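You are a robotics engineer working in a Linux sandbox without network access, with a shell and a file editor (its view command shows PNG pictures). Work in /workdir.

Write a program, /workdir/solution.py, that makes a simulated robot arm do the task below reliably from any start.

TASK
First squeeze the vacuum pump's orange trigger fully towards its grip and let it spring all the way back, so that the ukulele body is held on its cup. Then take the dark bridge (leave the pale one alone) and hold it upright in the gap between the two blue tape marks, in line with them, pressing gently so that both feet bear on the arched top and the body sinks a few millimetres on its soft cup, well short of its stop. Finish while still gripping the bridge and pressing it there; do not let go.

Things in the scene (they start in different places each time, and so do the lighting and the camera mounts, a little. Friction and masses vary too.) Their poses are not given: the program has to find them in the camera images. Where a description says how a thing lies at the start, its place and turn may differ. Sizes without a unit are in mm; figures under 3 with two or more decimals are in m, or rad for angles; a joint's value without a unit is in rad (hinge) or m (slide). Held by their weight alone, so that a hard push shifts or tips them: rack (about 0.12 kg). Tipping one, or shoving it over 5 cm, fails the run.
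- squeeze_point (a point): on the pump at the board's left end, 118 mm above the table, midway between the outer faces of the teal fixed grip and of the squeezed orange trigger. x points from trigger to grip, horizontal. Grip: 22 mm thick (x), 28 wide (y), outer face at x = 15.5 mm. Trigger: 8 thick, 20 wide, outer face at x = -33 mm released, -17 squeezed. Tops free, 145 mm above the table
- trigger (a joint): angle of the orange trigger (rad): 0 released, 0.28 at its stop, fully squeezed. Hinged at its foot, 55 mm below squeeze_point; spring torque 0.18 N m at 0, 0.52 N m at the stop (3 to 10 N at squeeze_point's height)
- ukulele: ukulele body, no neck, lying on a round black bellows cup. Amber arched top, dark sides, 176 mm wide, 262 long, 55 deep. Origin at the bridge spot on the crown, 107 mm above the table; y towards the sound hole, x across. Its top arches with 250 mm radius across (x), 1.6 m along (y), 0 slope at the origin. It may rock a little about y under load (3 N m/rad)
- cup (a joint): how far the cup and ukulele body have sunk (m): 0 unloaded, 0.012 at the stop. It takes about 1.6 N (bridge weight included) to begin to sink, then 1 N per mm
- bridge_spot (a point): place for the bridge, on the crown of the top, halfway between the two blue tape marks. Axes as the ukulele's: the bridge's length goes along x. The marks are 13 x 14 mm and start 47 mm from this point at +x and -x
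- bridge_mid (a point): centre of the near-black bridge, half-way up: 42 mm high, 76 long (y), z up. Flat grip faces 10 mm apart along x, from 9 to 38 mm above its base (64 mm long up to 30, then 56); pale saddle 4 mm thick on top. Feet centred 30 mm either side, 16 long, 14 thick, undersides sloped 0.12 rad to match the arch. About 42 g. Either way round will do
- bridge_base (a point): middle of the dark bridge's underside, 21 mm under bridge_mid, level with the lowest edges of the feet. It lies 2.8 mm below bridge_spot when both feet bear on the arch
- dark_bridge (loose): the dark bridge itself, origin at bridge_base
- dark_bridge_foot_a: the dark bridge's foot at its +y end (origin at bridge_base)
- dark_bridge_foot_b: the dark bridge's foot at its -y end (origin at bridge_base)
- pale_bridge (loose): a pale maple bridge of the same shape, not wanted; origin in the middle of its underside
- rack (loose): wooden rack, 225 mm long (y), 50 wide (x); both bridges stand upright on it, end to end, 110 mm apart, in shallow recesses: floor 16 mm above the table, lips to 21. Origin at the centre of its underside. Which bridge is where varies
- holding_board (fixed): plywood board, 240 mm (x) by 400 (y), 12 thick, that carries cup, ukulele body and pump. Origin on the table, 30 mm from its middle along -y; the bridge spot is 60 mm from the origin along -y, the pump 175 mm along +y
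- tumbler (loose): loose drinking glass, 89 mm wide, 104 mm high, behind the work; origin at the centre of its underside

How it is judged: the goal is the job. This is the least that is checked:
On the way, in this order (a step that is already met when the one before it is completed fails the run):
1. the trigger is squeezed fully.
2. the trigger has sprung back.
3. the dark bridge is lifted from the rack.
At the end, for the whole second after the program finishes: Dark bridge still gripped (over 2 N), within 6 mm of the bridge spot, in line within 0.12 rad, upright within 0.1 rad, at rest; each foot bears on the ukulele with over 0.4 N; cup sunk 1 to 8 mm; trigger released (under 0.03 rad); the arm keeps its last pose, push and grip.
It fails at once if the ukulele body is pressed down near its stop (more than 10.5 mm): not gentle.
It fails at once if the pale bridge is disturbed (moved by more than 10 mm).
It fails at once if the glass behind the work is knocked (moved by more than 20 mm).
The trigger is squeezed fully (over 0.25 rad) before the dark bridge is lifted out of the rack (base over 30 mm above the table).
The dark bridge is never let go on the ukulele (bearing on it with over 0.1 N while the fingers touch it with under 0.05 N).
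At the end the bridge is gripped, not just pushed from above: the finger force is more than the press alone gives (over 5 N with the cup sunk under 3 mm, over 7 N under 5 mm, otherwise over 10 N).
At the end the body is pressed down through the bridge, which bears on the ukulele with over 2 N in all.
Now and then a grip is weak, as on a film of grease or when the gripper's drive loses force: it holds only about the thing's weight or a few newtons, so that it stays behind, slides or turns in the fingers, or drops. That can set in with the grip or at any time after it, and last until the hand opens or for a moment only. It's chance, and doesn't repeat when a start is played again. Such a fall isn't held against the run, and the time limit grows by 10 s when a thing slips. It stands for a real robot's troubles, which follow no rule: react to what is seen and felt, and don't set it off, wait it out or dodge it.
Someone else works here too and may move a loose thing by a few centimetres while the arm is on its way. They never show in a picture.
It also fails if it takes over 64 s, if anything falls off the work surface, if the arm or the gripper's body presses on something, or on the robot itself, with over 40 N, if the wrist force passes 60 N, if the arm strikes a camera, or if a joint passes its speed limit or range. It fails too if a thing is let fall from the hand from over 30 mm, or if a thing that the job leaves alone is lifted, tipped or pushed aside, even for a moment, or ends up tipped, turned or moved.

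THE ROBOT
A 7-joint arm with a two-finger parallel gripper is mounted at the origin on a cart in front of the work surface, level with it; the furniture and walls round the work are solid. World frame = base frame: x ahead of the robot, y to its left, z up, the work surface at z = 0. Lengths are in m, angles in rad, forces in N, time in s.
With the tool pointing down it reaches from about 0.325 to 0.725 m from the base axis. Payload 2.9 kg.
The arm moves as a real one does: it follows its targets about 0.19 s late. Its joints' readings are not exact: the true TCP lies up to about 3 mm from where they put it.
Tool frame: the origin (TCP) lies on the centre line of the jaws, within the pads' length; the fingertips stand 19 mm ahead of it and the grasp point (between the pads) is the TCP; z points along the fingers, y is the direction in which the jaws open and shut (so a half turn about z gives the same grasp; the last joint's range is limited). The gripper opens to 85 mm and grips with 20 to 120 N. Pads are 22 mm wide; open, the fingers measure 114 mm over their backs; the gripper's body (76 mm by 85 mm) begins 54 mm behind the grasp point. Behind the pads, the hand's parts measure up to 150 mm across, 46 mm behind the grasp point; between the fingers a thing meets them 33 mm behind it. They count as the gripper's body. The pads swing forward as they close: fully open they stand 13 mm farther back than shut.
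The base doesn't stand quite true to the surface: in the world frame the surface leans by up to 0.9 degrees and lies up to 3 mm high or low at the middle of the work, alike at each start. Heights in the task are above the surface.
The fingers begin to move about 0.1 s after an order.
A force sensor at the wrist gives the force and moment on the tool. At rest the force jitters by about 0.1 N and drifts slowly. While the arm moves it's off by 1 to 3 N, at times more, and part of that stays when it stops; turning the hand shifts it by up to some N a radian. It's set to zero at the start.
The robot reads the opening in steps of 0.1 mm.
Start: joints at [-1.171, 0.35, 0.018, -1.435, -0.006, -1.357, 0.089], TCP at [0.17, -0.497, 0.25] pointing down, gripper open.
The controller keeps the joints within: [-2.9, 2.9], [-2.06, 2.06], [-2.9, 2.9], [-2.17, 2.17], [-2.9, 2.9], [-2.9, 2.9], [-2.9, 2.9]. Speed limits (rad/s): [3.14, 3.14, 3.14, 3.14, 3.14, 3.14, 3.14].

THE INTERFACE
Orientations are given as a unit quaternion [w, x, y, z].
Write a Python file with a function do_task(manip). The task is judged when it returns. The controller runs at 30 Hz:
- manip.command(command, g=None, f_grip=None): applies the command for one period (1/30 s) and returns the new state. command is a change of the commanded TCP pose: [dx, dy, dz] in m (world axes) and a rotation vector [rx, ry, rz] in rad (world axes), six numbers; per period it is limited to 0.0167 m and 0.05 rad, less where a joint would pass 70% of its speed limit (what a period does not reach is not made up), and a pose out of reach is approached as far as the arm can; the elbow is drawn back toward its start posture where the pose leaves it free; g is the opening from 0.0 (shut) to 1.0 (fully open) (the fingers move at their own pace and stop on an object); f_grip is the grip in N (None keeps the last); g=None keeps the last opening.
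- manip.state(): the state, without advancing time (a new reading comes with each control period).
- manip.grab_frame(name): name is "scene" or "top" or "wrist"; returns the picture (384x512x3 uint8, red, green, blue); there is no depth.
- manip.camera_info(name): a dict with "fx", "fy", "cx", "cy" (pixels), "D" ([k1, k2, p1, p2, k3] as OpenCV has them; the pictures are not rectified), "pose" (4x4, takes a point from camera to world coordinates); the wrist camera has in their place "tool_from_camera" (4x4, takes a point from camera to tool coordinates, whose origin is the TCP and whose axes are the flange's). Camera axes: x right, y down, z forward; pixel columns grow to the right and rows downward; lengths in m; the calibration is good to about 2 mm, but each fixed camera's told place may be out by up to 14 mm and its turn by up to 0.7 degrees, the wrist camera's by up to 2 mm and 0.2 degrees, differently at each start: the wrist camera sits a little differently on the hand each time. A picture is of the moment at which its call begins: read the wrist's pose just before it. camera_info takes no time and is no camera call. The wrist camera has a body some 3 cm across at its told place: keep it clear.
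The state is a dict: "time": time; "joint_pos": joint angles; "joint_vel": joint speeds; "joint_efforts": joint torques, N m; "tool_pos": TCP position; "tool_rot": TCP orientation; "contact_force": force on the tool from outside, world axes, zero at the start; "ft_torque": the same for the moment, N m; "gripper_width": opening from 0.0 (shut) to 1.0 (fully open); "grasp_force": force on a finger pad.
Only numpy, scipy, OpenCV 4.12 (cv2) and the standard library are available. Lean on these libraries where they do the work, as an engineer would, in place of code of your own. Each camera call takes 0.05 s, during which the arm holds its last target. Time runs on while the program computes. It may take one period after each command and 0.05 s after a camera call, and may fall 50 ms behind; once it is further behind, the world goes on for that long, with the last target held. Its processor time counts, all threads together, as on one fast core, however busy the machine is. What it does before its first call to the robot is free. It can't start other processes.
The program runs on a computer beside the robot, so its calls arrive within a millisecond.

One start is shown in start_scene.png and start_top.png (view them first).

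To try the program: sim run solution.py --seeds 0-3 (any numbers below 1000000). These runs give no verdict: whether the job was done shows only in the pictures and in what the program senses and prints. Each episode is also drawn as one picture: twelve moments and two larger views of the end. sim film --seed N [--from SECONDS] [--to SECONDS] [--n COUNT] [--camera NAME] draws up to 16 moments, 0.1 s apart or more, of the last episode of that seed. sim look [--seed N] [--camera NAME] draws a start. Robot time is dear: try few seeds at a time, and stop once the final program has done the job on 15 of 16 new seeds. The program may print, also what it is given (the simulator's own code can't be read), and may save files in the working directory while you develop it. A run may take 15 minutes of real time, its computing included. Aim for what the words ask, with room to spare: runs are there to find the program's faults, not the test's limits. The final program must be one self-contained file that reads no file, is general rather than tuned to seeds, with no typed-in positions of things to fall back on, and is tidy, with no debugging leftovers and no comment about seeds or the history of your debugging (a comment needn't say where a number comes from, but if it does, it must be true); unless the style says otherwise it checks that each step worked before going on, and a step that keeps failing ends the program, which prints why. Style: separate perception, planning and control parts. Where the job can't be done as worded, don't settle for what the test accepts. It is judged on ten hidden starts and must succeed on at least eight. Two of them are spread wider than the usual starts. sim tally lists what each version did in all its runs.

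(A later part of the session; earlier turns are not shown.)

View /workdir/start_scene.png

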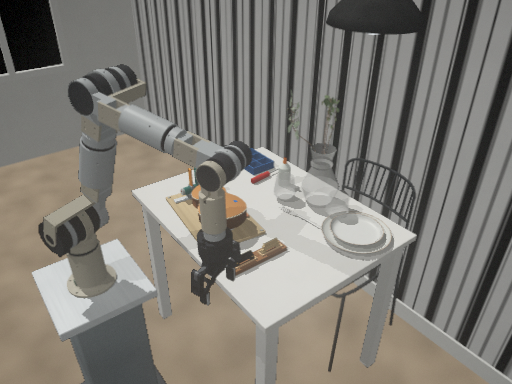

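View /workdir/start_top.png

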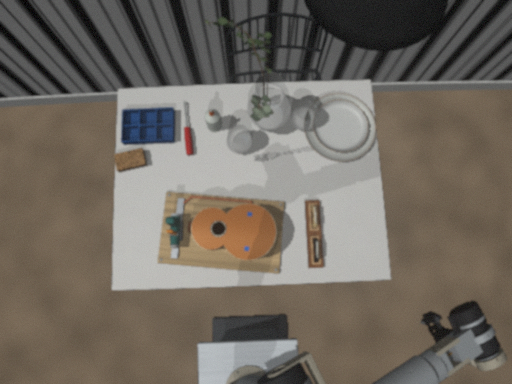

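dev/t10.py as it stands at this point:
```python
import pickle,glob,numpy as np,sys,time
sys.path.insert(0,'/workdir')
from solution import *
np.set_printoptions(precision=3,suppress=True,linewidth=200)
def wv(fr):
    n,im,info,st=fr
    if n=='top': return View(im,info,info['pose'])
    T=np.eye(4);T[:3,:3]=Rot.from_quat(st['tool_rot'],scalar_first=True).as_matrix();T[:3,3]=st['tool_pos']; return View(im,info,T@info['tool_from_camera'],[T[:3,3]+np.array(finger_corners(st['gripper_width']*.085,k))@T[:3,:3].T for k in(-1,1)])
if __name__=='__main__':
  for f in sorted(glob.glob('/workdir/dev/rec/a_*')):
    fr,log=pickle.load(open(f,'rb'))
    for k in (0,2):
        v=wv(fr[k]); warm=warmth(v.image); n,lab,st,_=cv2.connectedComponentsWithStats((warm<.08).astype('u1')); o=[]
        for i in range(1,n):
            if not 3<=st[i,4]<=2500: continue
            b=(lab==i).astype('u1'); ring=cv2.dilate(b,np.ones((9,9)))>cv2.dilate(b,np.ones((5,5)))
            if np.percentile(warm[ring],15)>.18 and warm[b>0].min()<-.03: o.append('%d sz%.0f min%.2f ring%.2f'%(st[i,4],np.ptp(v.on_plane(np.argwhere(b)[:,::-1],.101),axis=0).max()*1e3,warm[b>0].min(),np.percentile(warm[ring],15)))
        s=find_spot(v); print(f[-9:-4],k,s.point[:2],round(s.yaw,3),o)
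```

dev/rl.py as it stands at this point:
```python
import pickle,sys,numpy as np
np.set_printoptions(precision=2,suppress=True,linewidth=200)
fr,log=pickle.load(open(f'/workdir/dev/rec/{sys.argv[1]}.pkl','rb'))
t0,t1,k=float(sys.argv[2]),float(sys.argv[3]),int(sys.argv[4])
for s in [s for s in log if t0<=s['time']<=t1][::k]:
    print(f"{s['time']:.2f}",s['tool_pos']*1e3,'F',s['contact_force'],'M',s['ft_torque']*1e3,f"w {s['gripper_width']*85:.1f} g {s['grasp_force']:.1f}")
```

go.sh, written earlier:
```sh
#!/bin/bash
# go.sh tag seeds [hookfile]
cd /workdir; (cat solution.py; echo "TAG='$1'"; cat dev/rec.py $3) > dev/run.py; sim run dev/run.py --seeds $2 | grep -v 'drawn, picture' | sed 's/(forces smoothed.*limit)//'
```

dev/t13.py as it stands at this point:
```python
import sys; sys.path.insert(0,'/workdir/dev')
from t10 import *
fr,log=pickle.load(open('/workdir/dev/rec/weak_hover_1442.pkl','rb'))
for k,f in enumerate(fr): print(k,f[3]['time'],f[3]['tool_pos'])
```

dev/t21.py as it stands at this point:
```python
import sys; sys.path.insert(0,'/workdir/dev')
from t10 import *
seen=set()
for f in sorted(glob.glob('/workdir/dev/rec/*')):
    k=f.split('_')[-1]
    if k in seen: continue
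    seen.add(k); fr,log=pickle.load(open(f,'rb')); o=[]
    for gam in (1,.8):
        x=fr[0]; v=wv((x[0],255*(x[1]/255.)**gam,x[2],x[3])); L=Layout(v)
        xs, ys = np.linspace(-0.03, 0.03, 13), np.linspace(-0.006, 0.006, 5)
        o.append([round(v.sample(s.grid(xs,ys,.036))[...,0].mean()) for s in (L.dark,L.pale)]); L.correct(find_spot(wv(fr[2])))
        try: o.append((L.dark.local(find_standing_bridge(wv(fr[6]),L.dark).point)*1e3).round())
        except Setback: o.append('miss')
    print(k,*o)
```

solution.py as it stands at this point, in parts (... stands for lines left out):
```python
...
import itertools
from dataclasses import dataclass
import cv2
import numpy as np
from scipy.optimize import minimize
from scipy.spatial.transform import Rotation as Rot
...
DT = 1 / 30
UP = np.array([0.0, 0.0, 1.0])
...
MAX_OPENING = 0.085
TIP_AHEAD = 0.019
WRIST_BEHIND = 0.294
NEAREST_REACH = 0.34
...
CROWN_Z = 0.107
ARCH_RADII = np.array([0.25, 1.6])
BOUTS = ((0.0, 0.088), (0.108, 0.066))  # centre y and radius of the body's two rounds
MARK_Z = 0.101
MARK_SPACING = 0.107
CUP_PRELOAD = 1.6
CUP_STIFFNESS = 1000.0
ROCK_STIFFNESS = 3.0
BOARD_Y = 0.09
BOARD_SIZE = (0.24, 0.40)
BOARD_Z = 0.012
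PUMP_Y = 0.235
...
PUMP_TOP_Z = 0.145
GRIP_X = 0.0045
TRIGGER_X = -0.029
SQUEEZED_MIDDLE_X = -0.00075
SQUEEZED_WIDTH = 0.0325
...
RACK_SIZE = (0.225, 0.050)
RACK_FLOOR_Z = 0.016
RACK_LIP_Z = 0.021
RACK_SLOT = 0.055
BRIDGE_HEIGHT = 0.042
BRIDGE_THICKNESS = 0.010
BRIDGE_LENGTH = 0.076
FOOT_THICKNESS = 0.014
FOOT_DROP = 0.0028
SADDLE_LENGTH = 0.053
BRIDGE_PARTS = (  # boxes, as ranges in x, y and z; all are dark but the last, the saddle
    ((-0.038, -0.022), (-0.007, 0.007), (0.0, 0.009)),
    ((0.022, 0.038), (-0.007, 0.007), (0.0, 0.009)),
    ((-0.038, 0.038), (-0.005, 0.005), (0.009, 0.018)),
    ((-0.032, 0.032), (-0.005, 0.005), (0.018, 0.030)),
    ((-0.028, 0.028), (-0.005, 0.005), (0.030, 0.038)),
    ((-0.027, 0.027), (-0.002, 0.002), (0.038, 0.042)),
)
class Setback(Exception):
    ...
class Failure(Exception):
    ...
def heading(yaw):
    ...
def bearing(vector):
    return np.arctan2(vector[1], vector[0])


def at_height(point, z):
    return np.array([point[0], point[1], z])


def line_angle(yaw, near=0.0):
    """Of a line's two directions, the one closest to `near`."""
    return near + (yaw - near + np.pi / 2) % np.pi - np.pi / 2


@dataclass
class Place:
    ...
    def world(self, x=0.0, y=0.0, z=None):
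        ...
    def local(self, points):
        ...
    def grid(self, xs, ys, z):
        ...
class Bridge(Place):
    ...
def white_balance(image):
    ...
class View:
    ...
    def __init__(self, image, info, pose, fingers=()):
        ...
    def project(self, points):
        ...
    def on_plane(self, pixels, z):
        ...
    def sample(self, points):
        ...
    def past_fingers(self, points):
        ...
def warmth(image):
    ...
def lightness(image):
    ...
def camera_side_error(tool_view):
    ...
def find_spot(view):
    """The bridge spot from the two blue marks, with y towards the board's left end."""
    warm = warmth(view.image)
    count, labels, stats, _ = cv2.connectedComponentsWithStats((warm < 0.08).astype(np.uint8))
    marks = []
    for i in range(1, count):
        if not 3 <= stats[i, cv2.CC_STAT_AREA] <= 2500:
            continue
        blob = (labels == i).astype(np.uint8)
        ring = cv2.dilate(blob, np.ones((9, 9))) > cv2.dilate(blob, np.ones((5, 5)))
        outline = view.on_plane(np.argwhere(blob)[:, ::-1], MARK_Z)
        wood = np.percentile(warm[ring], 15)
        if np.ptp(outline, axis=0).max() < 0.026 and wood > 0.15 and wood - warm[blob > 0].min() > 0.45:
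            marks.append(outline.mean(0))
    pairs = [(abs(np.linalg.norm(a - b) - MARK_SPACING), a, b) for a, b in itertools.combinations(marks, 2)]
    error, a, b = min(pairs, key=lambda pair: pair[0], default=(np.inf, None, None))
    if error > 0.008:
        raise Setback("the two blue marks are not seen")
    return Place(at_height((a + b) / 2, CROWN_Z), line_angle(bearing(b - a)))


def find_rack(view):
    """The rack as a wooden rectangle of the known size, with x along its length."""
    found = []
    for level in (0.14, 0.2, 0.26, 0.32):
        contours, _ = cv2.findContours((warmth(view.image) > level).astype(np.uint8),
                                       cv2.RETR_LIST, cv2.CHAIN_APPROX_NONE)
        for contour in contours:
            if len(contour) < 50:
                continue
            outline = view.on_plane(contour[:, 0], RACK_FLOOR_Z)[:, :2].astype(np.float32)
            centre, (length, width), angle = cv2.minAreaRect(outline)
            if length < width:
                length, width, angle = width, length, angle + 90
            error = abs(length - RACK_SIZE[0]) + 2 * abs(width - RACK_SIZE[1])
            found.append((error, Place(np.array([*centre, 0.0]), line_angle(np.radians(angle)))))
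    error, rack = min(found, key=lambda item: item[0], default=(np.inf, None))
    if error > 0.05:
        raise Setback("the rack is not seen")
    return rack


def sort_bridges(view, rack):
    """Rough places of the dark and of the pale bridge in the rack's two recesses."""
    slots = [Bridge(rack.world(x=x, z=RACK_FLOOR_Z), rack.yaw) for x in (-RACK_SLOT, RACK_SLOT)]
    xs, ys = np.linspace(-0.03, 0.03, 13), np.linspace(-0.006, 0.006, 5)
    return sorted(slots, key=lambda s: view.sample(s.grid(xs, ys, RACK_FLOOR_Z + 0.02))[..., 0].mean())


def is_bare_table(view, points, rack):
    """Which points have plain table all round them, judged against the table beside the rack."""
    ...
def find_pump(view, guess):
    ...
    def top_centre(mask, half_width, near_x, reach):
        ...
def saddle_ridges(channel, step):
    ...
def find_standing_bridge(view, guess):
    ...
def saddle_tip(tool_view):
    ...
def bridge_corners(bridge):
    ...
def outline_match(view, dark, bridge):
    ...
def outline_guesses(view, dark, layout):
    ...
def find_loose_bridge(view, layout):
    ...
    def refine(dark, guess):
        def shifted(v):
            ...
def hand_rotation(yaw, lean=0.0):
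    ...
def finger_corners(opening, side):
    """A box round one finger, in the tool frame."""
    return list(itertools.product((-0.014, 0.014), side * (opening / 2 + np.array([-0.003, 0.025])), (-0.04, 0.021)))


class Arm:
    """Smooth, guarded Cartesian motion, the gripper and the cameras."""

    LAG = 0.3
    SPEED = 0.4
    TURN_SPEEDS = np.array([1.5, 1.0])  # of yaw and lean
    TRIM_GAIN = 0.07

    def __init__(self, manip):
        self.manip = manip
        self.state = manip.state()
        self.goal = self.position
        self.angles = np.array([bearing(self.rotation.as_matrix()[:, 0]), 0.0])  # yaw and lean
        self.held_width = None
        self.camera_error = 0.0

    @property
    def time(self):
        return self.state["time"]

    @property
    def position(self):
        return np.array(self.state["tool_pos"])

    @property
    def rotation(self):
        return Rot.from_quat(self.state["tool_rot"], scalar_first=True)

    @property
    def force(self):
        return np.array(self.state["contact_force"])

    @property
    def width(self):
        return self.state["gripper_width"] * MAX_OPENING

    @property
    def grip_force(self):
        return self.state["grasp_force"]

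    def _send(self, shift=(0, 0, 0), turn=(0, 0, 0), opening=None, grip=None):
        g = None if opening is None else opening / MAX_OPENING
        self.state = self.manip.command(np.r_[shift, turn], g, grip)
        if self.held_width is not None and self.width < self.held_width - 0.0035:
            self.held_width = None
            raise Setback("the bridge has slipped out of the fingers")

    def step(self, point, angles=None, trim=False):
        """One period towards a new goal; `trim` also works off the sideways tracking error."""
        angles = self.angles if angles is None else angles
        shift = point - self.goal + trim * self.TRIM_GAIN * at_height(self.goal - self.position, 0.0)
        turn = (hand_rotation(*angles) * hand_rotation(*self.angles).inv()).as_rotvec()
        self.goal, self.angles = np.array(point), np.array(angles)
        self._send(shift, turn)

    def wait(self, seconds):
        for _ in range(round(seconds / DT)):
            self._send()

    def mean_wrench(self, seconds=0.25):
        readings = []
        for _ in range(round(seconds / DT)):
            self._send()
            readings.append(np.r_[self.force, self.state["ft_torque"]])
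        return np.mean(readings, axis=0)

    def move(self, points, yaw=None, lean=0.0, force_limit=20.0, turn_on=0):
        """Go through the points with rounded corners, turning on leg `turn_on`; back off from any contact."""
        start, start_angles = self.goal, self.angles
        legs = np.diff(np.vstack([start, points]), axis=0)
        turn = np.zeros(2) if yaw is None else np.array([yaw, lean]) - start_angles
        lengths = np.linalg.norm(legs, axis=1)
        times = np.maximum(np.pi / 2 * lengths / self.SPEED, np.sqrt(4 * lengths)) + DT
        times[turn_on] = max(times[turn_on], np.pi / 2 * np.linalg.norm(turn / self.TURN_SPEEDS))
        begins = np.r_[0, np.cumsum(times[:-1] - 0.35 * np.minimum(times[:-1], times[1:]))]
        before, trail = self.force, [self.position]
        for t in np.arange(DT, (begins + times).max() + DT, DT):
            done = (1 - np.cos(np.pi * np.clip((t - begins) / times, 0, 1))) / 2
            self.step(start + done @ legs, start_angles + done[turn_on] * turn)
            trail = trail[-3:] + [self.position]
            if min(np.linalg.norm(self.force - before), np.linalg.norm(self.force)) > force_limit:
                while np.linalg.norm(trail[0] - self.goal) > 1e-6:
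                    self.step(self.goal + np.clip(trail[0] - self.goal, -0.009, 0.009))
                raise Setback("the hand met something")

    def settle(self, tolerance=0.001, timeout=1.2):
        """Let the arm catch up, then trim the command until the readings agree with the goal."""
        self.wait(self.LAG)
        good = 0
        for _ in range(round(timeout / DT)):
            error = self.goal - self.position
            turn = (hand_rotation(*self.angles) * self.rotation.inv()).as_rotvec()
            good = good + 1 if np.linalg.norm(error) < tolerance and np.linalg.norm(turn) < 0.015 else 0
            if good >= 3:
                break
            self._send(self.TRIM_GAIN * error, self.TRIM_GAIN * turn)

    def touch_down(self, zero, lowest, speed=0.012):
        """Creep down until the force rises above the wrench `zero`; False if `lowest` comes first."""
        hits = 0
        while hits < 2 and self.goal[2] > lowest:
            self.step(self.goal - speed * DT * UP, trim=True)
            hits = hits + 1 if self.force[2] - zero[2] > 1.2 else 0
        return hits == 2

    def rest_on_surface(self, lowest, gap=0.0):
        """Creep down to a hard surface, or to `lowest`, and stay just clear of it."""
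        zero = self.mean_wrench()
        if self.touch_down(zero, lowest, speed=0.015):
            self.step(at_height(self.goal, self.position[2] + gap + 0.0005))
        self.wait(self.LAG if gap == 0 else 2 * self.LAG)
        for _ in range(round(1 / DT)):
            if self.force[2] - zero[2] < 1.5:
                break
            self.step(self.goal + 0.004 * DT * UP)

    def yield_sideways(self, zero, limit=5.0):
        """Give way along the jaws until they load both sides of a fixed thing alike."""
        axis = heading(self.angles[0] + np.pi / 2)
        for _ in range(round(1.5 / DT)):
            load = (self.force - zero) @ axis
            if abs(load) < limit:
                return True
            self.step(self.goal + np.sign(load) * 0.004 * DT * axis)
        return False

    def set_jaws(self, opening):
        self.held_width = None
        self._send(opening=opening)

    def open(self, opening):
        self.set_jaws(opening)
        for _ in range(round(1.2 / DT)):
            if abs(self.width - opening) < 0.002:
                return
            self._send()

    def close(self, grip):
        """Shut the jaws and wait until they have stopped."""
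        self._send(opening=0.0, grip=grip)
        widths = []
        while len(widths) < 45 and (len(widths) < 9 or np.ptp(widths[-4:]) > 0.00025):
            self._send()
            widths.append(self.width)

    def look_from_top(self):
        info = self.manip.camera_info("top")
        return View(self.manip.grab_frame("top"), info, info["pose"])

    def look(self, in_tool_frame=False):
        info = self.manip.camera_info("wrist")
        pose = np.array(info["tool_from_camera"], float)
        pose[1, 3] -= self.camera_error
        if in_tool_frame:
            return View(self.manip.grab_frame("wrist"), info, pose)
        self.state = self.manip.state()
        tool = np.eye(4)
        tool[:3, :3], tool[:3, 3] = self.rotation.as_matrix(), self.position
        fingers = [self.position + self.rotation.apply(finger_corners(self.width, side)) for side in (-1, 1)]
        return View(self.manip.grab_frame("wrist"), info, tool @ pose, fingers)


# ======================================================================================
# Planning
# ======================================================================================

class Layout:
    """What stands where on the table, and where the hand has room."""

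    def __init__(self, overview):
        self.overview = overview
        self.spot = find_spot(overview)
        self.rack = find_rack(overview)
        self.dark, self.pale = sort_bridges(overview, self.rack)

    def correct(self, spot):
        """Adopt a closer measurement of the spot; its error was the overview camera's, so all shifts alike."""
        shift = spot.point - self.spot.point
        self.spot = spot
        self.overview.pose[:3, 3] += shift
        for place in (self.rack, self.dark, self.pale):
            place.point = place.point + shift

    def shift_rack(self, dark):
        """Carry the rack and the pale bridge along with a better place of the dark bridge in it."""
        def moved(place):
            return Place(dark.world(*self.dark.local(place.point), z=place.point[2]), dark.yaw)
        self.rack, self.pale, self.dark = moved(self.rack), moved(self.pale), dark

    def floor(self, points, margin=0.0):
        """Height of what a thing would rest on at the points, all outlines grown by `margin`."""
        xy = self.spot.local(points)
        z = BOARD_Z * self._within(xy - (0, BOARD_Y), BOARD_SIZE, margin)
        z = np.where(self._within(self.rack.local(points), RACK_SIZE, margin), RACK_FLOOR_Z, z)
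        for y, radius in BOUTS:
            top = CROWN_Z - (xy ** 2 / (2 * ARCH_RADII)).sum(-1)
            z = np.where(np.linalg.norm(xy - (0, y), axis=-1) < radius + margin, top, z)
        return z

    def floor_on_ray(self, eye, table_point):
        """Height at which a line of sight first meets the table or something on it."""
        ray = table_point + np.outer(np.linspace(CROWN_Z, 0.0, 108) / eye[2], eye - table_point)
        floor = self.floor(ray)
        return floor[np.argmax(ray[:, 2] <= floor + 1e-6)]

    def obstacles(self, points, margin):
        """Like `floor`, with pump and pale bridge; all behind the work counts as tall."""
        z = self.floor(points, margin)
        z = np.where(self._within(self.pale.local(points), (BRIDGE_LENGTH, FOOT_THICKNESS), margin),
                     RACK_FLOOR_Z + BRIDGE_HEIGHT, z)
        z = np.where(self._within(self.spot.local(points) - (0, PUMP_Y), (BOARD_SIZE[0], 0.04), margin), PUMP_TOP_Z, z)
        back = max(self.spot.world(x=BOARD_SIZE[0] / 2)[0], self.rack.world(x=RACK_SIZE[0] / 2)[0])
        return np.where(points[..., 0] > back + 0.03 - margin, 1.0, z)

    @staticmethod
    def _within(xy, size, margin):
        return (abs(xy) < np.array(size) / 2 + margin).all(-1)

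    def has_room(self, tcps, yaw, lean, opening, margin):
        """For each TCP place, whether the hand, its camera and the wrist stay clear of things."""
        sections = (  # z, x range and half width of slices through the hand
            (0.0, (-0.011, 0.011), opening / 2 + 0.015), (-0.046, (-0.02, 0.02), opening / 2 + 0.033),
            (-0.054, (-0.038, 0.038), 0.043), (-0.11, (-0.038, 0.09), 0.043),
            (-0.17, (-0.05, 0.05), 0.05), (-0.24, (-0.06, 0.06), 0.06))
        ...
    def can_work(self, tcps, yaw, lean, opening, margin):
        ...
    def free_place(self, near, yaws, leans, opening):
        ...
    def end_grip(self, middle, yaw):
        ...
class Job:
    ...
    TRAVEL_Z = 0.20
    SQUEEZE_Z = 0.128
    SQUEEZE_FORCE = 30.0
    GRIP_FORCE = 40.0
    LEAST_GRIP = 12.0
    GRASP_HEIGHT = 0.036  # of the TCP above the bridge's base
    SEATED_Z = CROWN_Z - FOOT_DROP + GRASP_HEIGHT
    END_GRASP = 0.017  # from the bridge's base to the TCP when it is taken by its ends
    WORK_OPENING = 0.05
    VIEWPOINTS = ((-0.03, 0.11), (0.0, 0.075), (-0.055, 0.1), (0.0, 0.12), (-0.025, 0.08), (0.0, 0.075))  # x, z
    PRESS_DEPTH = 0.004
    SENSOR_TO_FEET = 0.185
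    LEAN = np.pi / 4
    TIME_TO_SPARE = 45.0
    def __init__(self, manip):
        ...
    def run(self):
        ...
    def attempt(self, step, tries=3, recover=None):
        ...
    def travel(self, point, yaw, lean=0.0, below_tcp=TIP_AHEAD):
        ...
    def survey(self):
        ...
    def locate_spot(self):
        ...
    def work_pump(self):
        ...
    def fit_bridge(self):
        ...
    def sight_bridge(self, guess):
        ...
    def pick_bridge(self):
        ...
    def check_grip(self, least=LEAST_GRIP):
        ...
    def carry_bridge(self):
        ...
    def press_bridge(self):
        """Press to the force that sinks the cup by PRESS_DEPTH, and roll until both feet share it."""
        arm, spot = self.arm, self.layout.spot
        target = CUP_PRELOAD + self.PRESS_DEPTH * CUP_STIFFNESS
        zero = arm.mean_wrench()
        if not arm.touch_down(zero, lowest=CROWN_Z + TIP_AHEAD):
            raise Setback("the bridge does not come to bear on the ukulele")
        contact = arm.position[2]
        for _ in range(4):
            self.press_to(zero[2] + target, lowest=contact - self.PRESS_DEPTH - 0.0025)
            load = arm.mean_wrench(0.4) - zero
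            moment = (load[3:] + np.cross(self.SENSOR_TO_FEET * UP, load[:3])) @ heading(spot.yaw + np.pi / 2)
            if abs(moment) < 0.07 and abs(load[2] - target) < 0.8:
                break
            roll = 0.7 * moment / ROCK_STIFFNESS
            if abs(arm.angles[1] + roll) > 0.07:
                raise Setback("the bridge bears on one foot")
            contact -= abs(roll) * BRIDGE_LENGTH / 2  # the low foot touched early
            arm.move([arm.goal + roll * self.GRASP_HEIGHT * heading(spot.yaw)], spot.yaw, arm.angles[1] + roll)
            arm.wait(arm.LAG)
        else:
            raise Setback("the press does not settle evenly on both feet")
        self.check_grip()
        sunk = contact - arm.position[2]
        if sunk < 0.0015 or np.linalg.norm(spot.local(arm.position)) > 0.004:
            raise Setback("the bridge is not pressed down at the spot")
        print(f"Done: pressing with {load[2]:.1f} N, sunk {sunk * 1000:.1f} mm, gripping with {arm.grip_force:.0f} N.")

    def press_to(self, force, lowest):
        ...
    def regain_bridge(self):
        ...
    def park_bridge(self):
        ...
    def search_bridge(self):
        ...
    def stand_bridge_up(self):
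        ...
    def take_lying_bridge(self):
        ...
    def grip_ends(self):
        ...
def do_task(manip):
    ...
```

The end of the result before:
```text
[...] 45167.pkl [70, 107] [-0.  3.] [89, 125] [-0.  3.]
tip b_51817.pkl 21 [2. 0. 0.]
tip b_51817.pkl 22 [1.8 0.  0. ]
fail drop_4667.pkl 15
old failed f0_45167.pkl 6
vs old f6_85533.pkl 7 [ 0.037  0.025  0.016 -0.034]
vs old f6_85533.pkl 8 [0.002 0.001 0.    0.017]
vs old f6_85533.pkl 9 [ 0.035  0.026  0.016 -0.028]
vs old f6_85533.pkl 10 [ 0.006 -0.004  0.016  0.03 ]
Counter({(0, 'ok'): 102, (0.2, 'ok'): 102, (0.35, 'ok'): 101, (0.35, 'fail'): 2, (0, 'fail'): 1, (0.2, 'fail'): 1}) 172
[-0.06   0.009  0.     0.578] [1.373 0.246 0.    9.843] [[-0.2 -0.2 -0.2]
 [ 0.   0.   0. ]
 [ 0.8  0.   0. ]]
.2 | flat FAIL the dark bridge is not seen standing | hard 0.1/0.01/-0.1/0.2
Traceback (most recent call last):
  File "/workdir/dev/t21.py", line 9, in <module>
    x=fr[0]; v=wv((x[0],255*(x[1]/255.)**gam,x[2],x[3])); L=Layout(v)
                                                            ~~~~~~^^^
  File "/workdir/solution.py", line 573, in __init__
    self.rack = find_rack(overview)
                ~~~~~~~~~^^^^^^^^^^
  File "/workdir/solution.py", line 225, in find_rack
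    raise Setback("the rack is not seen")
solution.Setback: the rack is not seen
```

```bash
cd /workdir; python3 - <<'E'
s=open('solution.py').read()
i=s.index("def find_rack"); j=s.index("def sort_bridges")
s=s[:i]+'''def find_rack(view):
    """The rack, with x along its length: the strip of its size that is most wooden against both its sides."""
    step = 0.005
    offsets = np.arange(-0.55, 0.55, step)
    length, width = np.round(np.array(RACK_SIZE) / step).astype(int)
    best = (0.0, None)
    for yaw in np.radians(np.arange(-90, 90, 4)):
        points = Place(np.array([0.4, 0.0, 0.0]), yaw).grid(offsets, offsets, RACK_FLOOR_Z)
        warm = warmth(view.sample(points))
        inside = cv2.blur(warm, (width - 1, length))
        side = cv2.blur(warm, (3, length))
        end = cv2.blur(warm, (width - 1, 3))
        sides = np.maximum(np.roll(side, width // 2 + 3, 1), np.roll(side, -(width // 2 + 3), 1))
        ends = (np.roll(end, length // 2 + 3, 0) + np.roll(end, -(length // 2 + 3), 0)) / 2
        reachable = abs(np.linalg.norm(points, axis=-1) - 0.55) < 0.3
        score = (inside - 0.8 * sides - 0.2 * ends) * reachable
        peak = np.unravel_index(score.argmax(), score.shape)
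        if score[peak] > best[0]:
            best = (score[peak], Place(at_height(points[peak], 0.0), yaw))
    if best[0] < 0.14:
        raise Setback("the rack is not seen")
    return best[1]


'''+s[j:]
open('solution.py','w').write(s)
E
cat > dev/t22.py <<'E'
import sys; sys.path.insert(0,'/workdir/dev')
from t10 import *
import v3, solution, inspect
src=inspect.getsource(find_rack).replace("    if best[0] < 0.14:","    return best\n    if 0:").replace("* reachable","* reachable * (1 if ex is None else np.linalg.norm(points-ex,axis=-1)>.13)").replace("(view)","(view,ex=None)",1); exec(src)
seen=set()
for f in sorted(glob.glob('/workdir/dev/rec/*')):
    k=f.split('_')[-1]
    if k in seen: continue
    seen.add(k); fr,log=pickle.load(open(f,'rb')); o=[]; x=fr[0]; old=v3.find_rack(wv(x))
    for gam in (1,.8):
        v=wv((x[0],255*(x[1]/255.)**gam,x[2],x[3])); t=time.time(); s,r=find_rack(v); t=time.time()-t
        o+=['%.2f/%.2f'%(s,find_rack(v,r.point)[0]),(old.local(r.point)*1e3).round(),round(r.yaw-old.yaw,2)]
    print(k,*o,round(t,2))
E
python3 dev/t22.py
```

```text
1442.pkl 0.24/0.14 [1. 2.] 0.01 0.20/0.11 [1. 2.] 0.01 0.8
34411.pkl 0.22/0.12 [-3.  0.] -0.02 0.18/0.10 [-3.  0.] -0.02 0.75
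35321.pkl 0.23/0.12 [1. 2.] 0.01 0.19/0.10 [1. 2.] 0.01 0.49
4667.pkl 0.18/0.11 [-1.  1.] 0.04 0.15/0.09 [-1.  1.] 0.04 0.73
53709.pkl 0.26/0.16 [0. 2.] 0.01 0.22/0.13 [0. 2.] 0.01 0.78
55374.pkl 0.22/0.13 [3. 0.] -0.03 0.18/0.11 [3. 0.] -0.03 0.71
55516.pkl 0.23/0.13 [ 0. -1.] 0.03 0.20/0.11 [ 0. -1.] 0.03 0.76
66722.pkl 0.24/0.14 [ 4. -1.] -0.0 0.20/0.11 [ 4. -1.] -0.0 0.71
69869.pkl 0.22/0.13 [-1. -2.] -0.0 0.18/0.11 [-1. -2.] -0.0 0.89
8305.pkl 0.17/0.12 [ 2. -0.] 0.02 0.14/0.10 [ 2. -0.] 0.02 0.61
93087.pkl 0.25/0.14 [2. 1.] 0.01 0.21/0.11 [2. 1.] 0.01 0.87
98070.pkl 0.20/0.12 [-1. -0.] -0.0 0.17/0.09 [-1. -0.] -0.0 0.69
38148.pkl 0.22/0.12 [-2.  3.] -0.02 0.18/0.10 [-2.  3.] -0.02 0.62
39591.pkl 0.21/0.13 [-1. -1.] 0.0 0.17/0.11 [-1. -1.] 0.0 0.47
43714.pkl 0.24/0.13 [ 0. -2.] 0.01 0.20/0.11 [ 0. -2.] 0.01 0.79
51817.pkl 0.23/0.13 [-0. -1.] 0.02 0.19/0.11 [-0. -1.] 0.02 0.77
62942.pkl 0.23/0.13 [3. 0.] -0.03 0.19/0.11 [3. 0.] -0.03 0.44
7053.pkl 0.23/0.14 [-2.  0.] -0.02 0.19/0.12 [-2.  0.] -0.02 0.7
91893.pkl 0.19/0.11 [ 3. -0.] 0.0 0.15/0.09 [ 3. -0.] 0.0 0.55
95412.pkl 0.17/0.11 [-0. -1.] -0.05 0.14/0.09 [-0. -1.] -0.05 0.52
45167.pkl 0.22/0.12 [ 0. -1.] 0.03 0.18/0.10 [ 0. -1.] 0.03 0.46
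85533.pkl 0.20/0.12 [-0. -1.] -0.02 0.16/0.10 [-0. -1.] -0.02 0.77
48486.pkl 0.18/0.12 [-0. -1.] 0.01 0.15/0.10 [-0. -1.] 0.01 0.48
```

```bash
cd /workdir; python3 - <<'E'
s=open('solution.py').read()
def rep(a,b):
    global s
    assert s.count(a)==1,(s.count(a),a); s=s.replace(a,b)
rep("def find_rack(view):","def find_rack(view, spot):")
rep("find_rack(overview)","find_rack(overview, self.spot)")
rep("""        reachable = abs(np.linalg.norm(points, axis=-1) - 0.55) < 0.3
        score = (inside - 0.8 * sides - 0.2 * ends) * reachable
""","""        reachable = abs(np.linalg.norm(points, axis=-1) - 0.55) < 0.25
        off_board = ~within(spot.local(points) - (0, BOARD_Y), BOARD_SIZE, 0.02)
        score = (inside - 0.8 * sides - 0.2 * ends) * (reachable & off_board)
""")
rep("best[0] < 0.14","best[0] < 0.09")
rep("""    @staticmethod
    def _within(xy, size, margin):
        return (abs(xy) < np.array(size) / 2 + margin).all(-1)

""","")
s=s.replace("self._within(","within(")
rep("def line_angle(",'''def within(xy, size, margin):
    """Whether points lie in a centred rectangle, grown by `margin`."""
    return (abs(xy) < np.array(size) / 2 + margin).all(-1)


def line_angle(''')
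open('solution.py','w').write(s)
s=open('dev/t22.py').read()
s=s.replace("< 0.14","< 0.09").replace('"* reachable","* reachable *','"* (reachable & off_board)","* (reachable & off_board) *').replace('"(view)","(view,ex=None)"','"(view, spot)","(view,spot,ex=None)"').replace("find_rack(v)","find_rack(v,find_spot(v))").replace("find_rack(v,r.point)","find_rack(v,find_spot(v),r.point)")
open('dev/t22.py','w').write(s)
E
python3 dev/t22.py | awk '{print $1,$2}' | paste - - - -; awk 'length>120' solution.py; dev/go.sh g 2000-2000; dev/go.sh g 2006-2006;  t(){ (cat dev/h_multi.py; echo "MODE='$1'; DIST=${3:-0}") > dev/h.py; dev/go.sh $1 $2-$2 dev/h.py; }; t drop 2000 0.02
```

```text
1442.pkl 0.24/0.11	34411.pkl 0.22/0.11	35321.pkl 0.23/0.11	4667.pkl 0.18/0.08
53709.pkl 0.26/0.11	55374.pkl 0.22/0.11	55516.pkl 0.23/0.11	66722.pkl 0.24/0.11
69869.pkl 0.22/0.11	8305.pkl 0.17/0.09	93087.pkl 0.25/0.09	98070.pkl 0.20/0.12
38148.pkl 0.22/0.11	39591.pkl 0.21/0.11	43714.pkl 0.24/0.12	51817.pkl 0.23/0.10
62942.pkl 0.23/0.11	7053.pkl 0.23/0.12	91893.pkl 0.19/0.09	95412.pkl 0.17/0.11
45167.pkl 0.22/0.12	85533.pkl 0.20/0.09		
seed 2000: ran (24.32 s, 0.23 s of it while the program computed)
  peaks : {'wrist_N': 9.9, 'joint_speed': 0.33}
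  printed:
    Done: pressing with 5.7 N, sunk 3.9 mm, gripping with 45 N.
    rec g_45167
1 run
seed 2006: ran (26.65 s, 0.23 s of it while the program computed)
  peaks : {'wrist_N': 8.78, 'joint_speed': 0.34}
  printed:
    Done: pressing with 5.7 N, sunk 3.1 mm, gripping with 45 N.
    rec g_85533
1 run
seed 2000: ran (59.78 s, 0.48 s of it while the program computed)
  peaks : {'wrist_N': 11.17, 'joint_speed': 0.6}
  printed:
    INJECT drop 18.1917 [ 0.5643 -0.2798  0.1645]
    18.6 s, fit bridge: the bridge has slipped out of the fingers
    Done: pressing with 5.7 N, sunk 4.0 mm, gripping with 45 N.
    rec drop_45167
1 run
Traceback (most recent call last):
  File "/workdir/dev/t22.py", line 11, in <module>
    v=wv((x[0],255*(x[1]/255.)**gam,x[2],x[3])); t=time.time(); s,r=find_rack(v,find_spot(v)); t=time.time()-t
                                                                                ~~~~~~~~~^^^
  File "/workdir/solution.py", line 209, in find_spot
    raise Setback("the two blue marks are not seen")
solution.Setback: the two blue marks are not seen
```

```bash
cd /workdir; cat > dev/t23.py <<'E'
import sys; sys.path.insert(0,'/workdir/dev')
from t10 import *
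seen=set(); T=[];F=[]
for f in sorted(glob.glob('/workdir/dev/rec/*')):
    k=f.split('_')[-1]
    if k in seen: continue
    seen.add(k); fr,log=pickle.load(open(f,'rb'))
    for j in (0,2):
        v=wv(fr[j]); sp=find_spot(v); warm=warmth(v.image); n,lab,st,_=cv2.connectedComponentsWithStats((warm<.08).astype('u1'))
        for i in range(1,n):
            if not 3<=st[i,4]<=2500: continue
            b=(lab==i).astype('u1'); ring=cv2.dilate(b,np.ones((9,9)))>cv2.dilate(b,np.ones((5,5))); o=v.on_plane(np.argwhere(b)[:,::-1],.101); w=np.percentile(warm[ring],15)
            true=np.linalg.norm(abs(sp.local(o.mean(0)))-(.0535,0))<.005
            if true: T.append((round(float(w-warm[b>0].min()),2),round(float(w),2),k,j))
            elif w>.12 and np.ptp(o,axis=0).max()<.026: F.append((round(float(w-warm[b>0].min()),2),round(float(w),2),k,j))
print(sorted(T)[:5],min(t[1] for t in T)); print(sorted(F)[-8:])
E
python3 dev/t23.py; python3 dev/rl.py g_85533 19.6 26 5
```

```text
[(0.54, 0.28, '48486.pkl', 0), (0.56, 0.27, '85533.pkl', 0), (0.57, 0.3, '8305.pkl', 0), (0.58, 0.32, '8305.pkl', 0), (0.6, 0.33, '95412.pkl', 0)] 0.27
[(0.3, 0.25, '85533.pkl', 2), (0.3, 0.25, '91893.pkl', 2), (0.3, 0.32, '8305.pkl', 2), (0.3, 0.34, '62942.pkl', 2), (0.31, 0.24, '98070.pkl', 2), (0.31, 0.35, '69869.pkl', 2), (0.32, 0.25, '69869.pkl', 2), (0.32, 0.27, '55516.pkl', 2)]
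19.60 [541.78 106.49 161.12] F [-0.03 -0.96 -0.76] M [-54.03  -5.94   8.36] w 9.1 g 44.3
19.77 [540.23 112.49 151.25] F [-0.01  0.02 -0.67] M [ 4.26 11.41  7.46] w 9.1 g 44.3
19.93 [540.11 113.02 148.35] F [-0.2  -0.3  -0.64] M [-10.37   0.84   3.15] w 9.1 g 44.3
20.10 [540.29 110.87 147.57] F [-0.43 -0.69 -0.43] M [-39.02 -12.2   10.74] w 9.1 g 44.3
20.27 [539.74 111.65 147.05] F [-0.35 -0.06 -0.42] M [-6.96 -9.1   2.38] w 9.1 g 44.3
20.43 [539.31 111.8  146.56] F [-0.58 -0.16 -0.51] M [-7.   21.8  -1.58] w 9.1 g 44.3
20.60 [539.74 112.06 145.34] F [-0.29 -0.14 -0.34] M [-10.23   5.28   6.28] w 9.1 g 44.3
20.77 [540.38 112.25 143.9 ] F [-0.4  -0.08 -0.46] M [-6.74 -0.75  8.43] w 9.1 g 44.3
20.93 [541.18 112.37 142.6 ] F [-0.61 -0.32 -0.6 ] M [-4.4   2.79  3.1 ] w 9.1 g 44.3
21.10 [540.53 112.18 140.31] F [-0.47 -0.1  -0.52] M [-1.29 -3.77  6.91] w 9.1 g 44.3
21.27 [539.85 111.96 138.05] F [-0.42 -0.22 -0.6 ] M [ 0.58  2.67 -4.82] w 9.1 g 44.3
21.43 [539.57 111.84 135.93] F [-0.13 -0.46 -0.31] M [ 2.87 12.03 13.03] w 9.1 g 44.3
21.60 [539.53 111.85 133.89] F [-0.5  -0.59 -0.36] M [ 6.61 -5.15  4.45] w 9.1 g 44.3
21.77 [539.62 111.85 131.96] F [-0.15 -0.02  0.45] M [ 2.78 51.14  7.87] w 9.1 g 44.4
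21.93 [539.65 111.85 130.45] F [-0.15 -0.08  2.94] M [ 2.19 63.22 -0.15] w 9.1 g 44.7
22.10 [539.66 111.82 129.17] F [-0.54 -0.08  3.93] M [ 24.47  57.18 -14.02] w 9.1 g 44.9
22.27 [539.67 111.81 128.41] F [-0.37  0.22  4.61] M [14.21 57.72 -7.96] w 9.1 g 45.0
22.43 [539.67 111.84 127.94] F [-0.29  0.13  5.09] M [ 1.05 59.93  6.38] w 9.1 g 45.1
22.60 [539.66 111.84 127.7 ] F [-0.25  0.08  5.14] M [21.21 24.65 -0.77] w 9.1 g 45.1
22.77 [539.64 111.81 127.55] F [-0.09  0.16  5.23] M [37.16  0.02  3.77] w 9.1 g 45.1
22.93 [539.65 111.82 127.2 ] F [-0.33 -0.1   6.58] M [-16.59 -21.75  -9.47] w 9.1 g 45.3
23.10 [539.81 111.88 125.88] F [ 0.62 -0.6   6.84] M [-118.84 -203.52  -14.46] w 9.1 g 45.4
23.27 [539.85 111.99 125.89] F [ 0.71 -1.1   6.93] M [-227.05 -205.03   -5.68] w 9.1 g 45.3
23.43 [539.79 112.15 125.98] F [ 0.56 -1.34  6.76] M [-227.66 -190.06    2.41] w 9.1 g 45.3
23.60 [539.8  112.13 126.27] F [ 0.65 -0.52  6.55] M [ -61.66 -177.51   21.16] w 9.1 g 45.3
23.77 [539.81 112.1  126.5 ] F [ 0.52 -0.09  6.21] M [  45.42 -163.47   -2.8 ] w 9.1 g 45.3
23.93 [539.81 112.06 126.71] F [0.37 0.46 6.1 ] M [ 160.99 -163.72    2.15] w 9.1 g 45.3
24.10 [539.8  112.09 126.92] F [0.48 0.42 5.87] M [ 134.38 -186.28    2.38] w 9.1 g 45.3
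24.27 [539.81 112.08 127.12] F [0.44 0.45 5.69] M [ 139.08 -203.62   11.83] w 9.1 g 45.2
24.43 [539.8  112.07 127.29] F [0.45 0.53 5.63] M [ 134.65 -222.33    5.19] w 9.1 g 45.2
24.60 [539.79 112.08 127.4 ] F [0.5  0.47 5.43] M [ 136.77 -222.81    2.51] w 9.1 g 45.2
24.77 [539.79 112.08 127.53] F [0.57 0.53 5.38] M [ 144.69 -225.12    9.29] w 9.1 g 45.2
24.93 [539.8  112.08 127.66] F [0.64 0.68 5.3 ] M [ 152.36 -246.61   15.15] w 9.1 g 45.2
25.10 [539.73 112.01 127.7 ] F [0.49 0.43 5.1 ] M [ 123.17 -224.39   15.23] w 9.1 g 45.1
25.27 [539.74 112.01 127.77] F [0.59 0.42 5.2 ] M [ 125.54 -210.36   10.83] w 9.1 g 45.1
```

```bash
cd /workdir; sed -i 's/wood - warm\[blob > 0\].min() > 0.45/wood - warm[blob > 0].min() > 0.4/; s/lowest=CROWN_Z + TIP_AHEAD):/lowest=CROWN_Z + TIP_AHEAD - 0.003):/' solution.py; grep -n "> 0.4:\|TIP_AHEAD - 0.003" solution.py; sim run solution.py --seeds 31000-31015 | sed 's/(forces smoothed.*limit)//' | grep -v 'printed:'
```

```text
204:        if np.ptp(outline, axis=0).max() < 0.026 and wood > 0.15 and wood - warm[blob > 0].min() > 0.4:
836:        if not arm.touch_down(zero, lowest=CROWN_Z + TIP_AHEAD - 0.003):
896:            self.bridge, lowest = Bridge(place.point, place.yaw), TIP_AHEAD - 0.003
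seed 31000: ran (23.58 s, 0.2 s of it while the program computed)
  peaks : {'wrist_N': 8.93, 'joint_speed': 0.41}
    Done: pressing with 5.8 N, sunk 3.9 mm, gripping with 45 N.
seed 31001: ran (22.07 s, 0.22 s of it while the program computed)
  peaks : {'wrist_N': 8.89, 'joint_speed': 0.31}
    Done: pressing with 5.6 N, sunk 3.8 mm, gripping with 45 N.
seed 31002: ran (23.89 s, 0.24 s of it while the program computed)
  peaks : {'wrist_N': 10.91, 'joint_speed': 0.36}
    Done: pressing with 5.6 N, sunk 3.8 mm, gripping with 45 N.
seed 31003: ran (23.92 s, 0.24 s of it while the program computed)
  peaks : {'wrist_N': 9.41, 'joint_speed': 0.35}
    Done: pressing with 5.8 N, sunk 3.8 mm, gripping with 45 N.
seed 31004: ran (31.12 s, 0.28 s of it while the program computed)
  peaks : {'wrist_N': 12.64, 'joint_speed': 0.32}
    17.1 s, fit bridge: the bridge has shifted in the fingers
    Done: pressing with 5.9 N, sunk 4.1 mm, gripping with 45 N.
seed 31005: ran (24.25 s, 0.2 s of it while the program computed)
  peaks : {'wrist_N': 12.81, 'joint_speed': 0.32}
    Done: pressing with 5.8 N, sunk 4.0 mm, gripping with 45 N.
seed 31006: ran (22.91 s, 0.19 s of it while the program computed)
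  peaks : {'wrist_N': 12.62, 'joint_speed': 0.45}
    Done: pressing with 5.5 N, sunk 4.0 mm, gripping with 45 N.
seed 31007: ran (23.85 s, 0.23 s of it while the program computed)
  peaks : {'wrist_N': 11.03, 'joint_speed': 0.34}
    Done: pressing with 5.6 N, sunk 3.8 mm, gripping with 45 N.
seed 31008: ran (23.41 s, 0.26 s of it while the program computed)
  peaks : {'wrist_N': 11.12, 'joint_speed': 0.3}
    Done: pressing with 5.8 N, sunk 3.9 mm, gripping with 45 N.
seed 31009: ran (26.2 s, 0.32 s of it while the program computed)
  peaks : {'wrist_N': 11.04, 'joint_speed': 0.33}
    Done: pressing with 6.0 N, sunk 3.3 mm, gripping with 45 N.
seed 31010: ran (24.46 s, 0.17 s of it while the program computed)
  peaks : {'wrist_N': 12.85, 'joint_speed': 0.34}
    Done: pressing with 5.6 N, sunk 3.8 mm, gripping with 45 N.
seed 31011: ran (24.99 s, 0.47 s of it while the program computed)
  peaks : {'wrist_N': 11.1, 'joint_speed': 0.33}
    Done: pressing with 5.5 N, sunk 3.9 mm, gripping with 45 N.
seed 31012: ran (22.42 s, 0.2 s of it while the program computed)
  peaks : {'wrist_N': 11.5, 'joint_speed': 0.33}
    Done: pressing with 5.7 N, sunk 3.8 mm, gripping with 45 N.
seed 31013: ran (23.21 s, 0.29 s of it while the program computed)
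  peaks : {'wrist_N': 11.74, 'joint_speed': 0.32}
    Done: pressing with 5.6 N, sunk 3.9 mm, gripping with 45 N.
seed 31014: ran (39.6 s, 0.25 s of it while the program computed)
  peaks : {'wrist_N': 12.23, 'joint_speed': 0.31}
    23.2 s, fit bridge: the bridge gives way in the fingers
    Done: pressing with 5.5 N, sunk 3.8 mm, gripping with 45 N.
seed 31015: ran (23.55 s, 0.27 s of it while the program computed)
  peaks : {'wrist_N': 11.92, 'joint_speed': 0.3}
    Done: pressing with 5.6 N, sunk 3.7 mm, gripping with 45 N.
seed 31000 drawn, picture: /workdir/pics/film_87_31000.png
seed 31001 drawn, picture: /workdir/pics/film_87_31001.png
seed 31002 drawn, picture: /workdir/pics/film_87_31002.png
seed 31003 drawn, picture: /workdir/pics/film_87_31003.png
seed 31004 drawn, picture: /workdir/pics/film_87_31004.png
seed 31005 drawn, picture: /workdir/pics/film_87_31005.png
seed 31006 drawn, picture: /workdir/pics/film_87_31006.png
seed 31007 drawn, picture: /workdir/pics/film_87_31007.png
seed 31008 drawn, picture: /workdir/pics/film_87_31008.png
seed 31009 drawn, picture: /workdir/pics/film_87_31009.png
seed 31010 drawn, picture: /workdir/pics/film_87_31010.png
seed 31011 drawn, picture: /workdir/pics/film_87_31011.png
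seed 31012 drawn, picture: /workdir/pics/film_87_31012.png
seed 31013 drawn, picture: /workdir/pics/film_87_31013.png
seed 31014 drawn, picture: /workdir/pics/film_87_31014.png
seed 31015 drawn, picture: /workdir/pics/film_87_31015.png
16 run
```

```bash
cd /workdir; python3 -c "
import cv2,numpy as np
o=[]
for s in range(31000,31016):
    i=cv2.imread(f'pics/film_87_{s}.png'); a=i[675:,130:420]; b=i[675+130:675+350,720:1080]
    t=np.hstack([cv2.resize(a,(180,280)),cv2.resize(b,(300,280))]); cv2.putText(t,str(s),(3,18),0,.6,(0,255,0),2); o.append(t)
cv2.imwrite('m.png',np.vstack([np.hstack(o[k:k+4]) for k in range(0,16,4)]))"; sim film --seed 31014 --from 21 --to 31 --n 12 --camera wrist; cp $(ls -t pics/part_* | head -1) m2.png; sim tally | tail -8; rm -rf __pycache__
```

View /workdir/m.png

View /workdir/m2.png

```text
picture: /workdir/pics/part_3_31014.png
version 26, dev/run.py: 1 runs, on seeds 13; peak wrist force 9 N, highest fall 94 mm, largest shift of a thing to be left alone 0 mm
version 27, dev/run.py: 8 runs, on seeds 100-107; peak wrist force 13 N, highest fall 0 mm, largest shift of a thing to be left alone 2 mm
version 28, solution.py: 16 runs, on seeds 2000-2015; peak wrist force 13 N, highest fall 0 mm, largest shift of a thing to be left alone 2 mm
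version 29, dev/run.py: 1 runs, on seeds 2000; peak wrist force 10 N, highest fall 0 mm, largest shift of a thing to be left alone 0 mm
version 30, dev/run.py: 1 runs, on seeds 2006; peak wrist force 9 N, highest fall 0 mm, largest shift of a thing to be left alone 2 mm
version 31, dev/run.py: 2 runs, on seeds 2000,2006; peak wrist force 10 N, highest fall 0 mm, largest shift of a thing to be left alone 0 mm
version 32, dev/run.py: 1 runs, on seeds 2000; peak wrist force 11 N, highest fall 84 mm, largest shift of a thing to be left alone 0 mm
version 33, solution.py as it stands: 16 runs, on seeds 31000-31015; peak wrist force 13 N, highest fall 0 mm, largest shift of a thing to be left alone 0 mm
```

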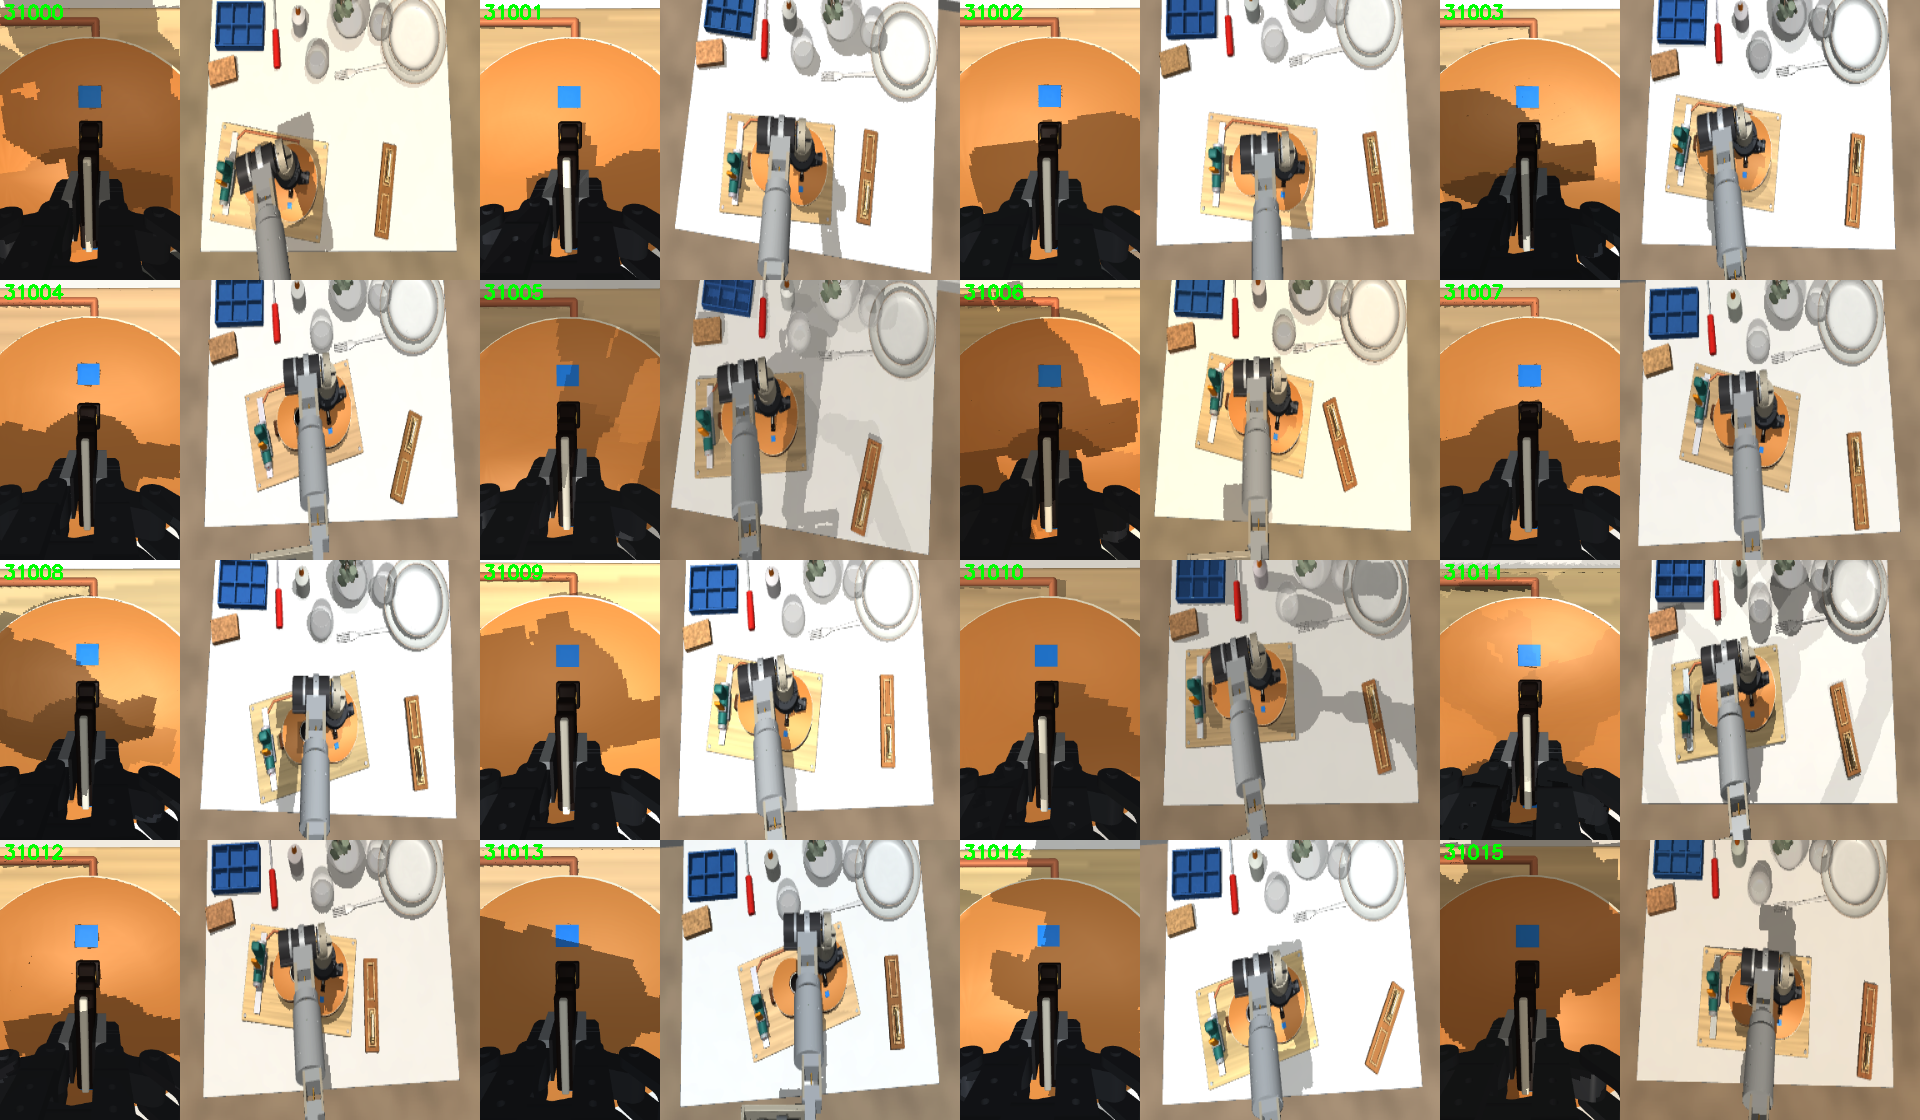

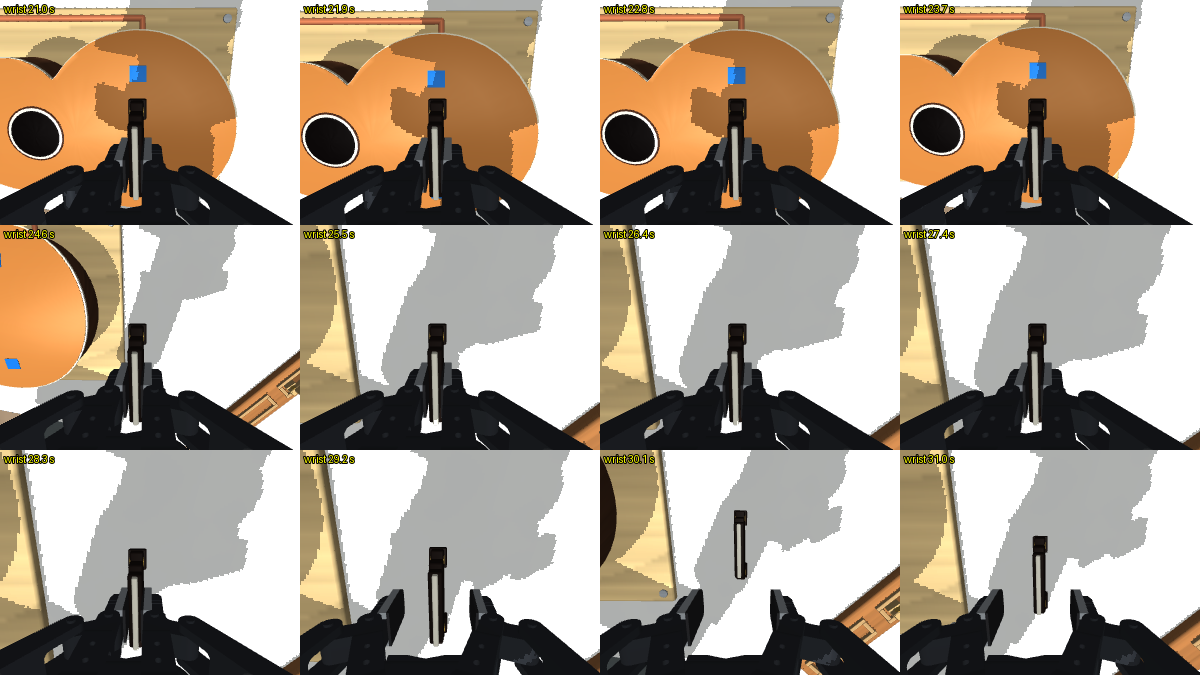

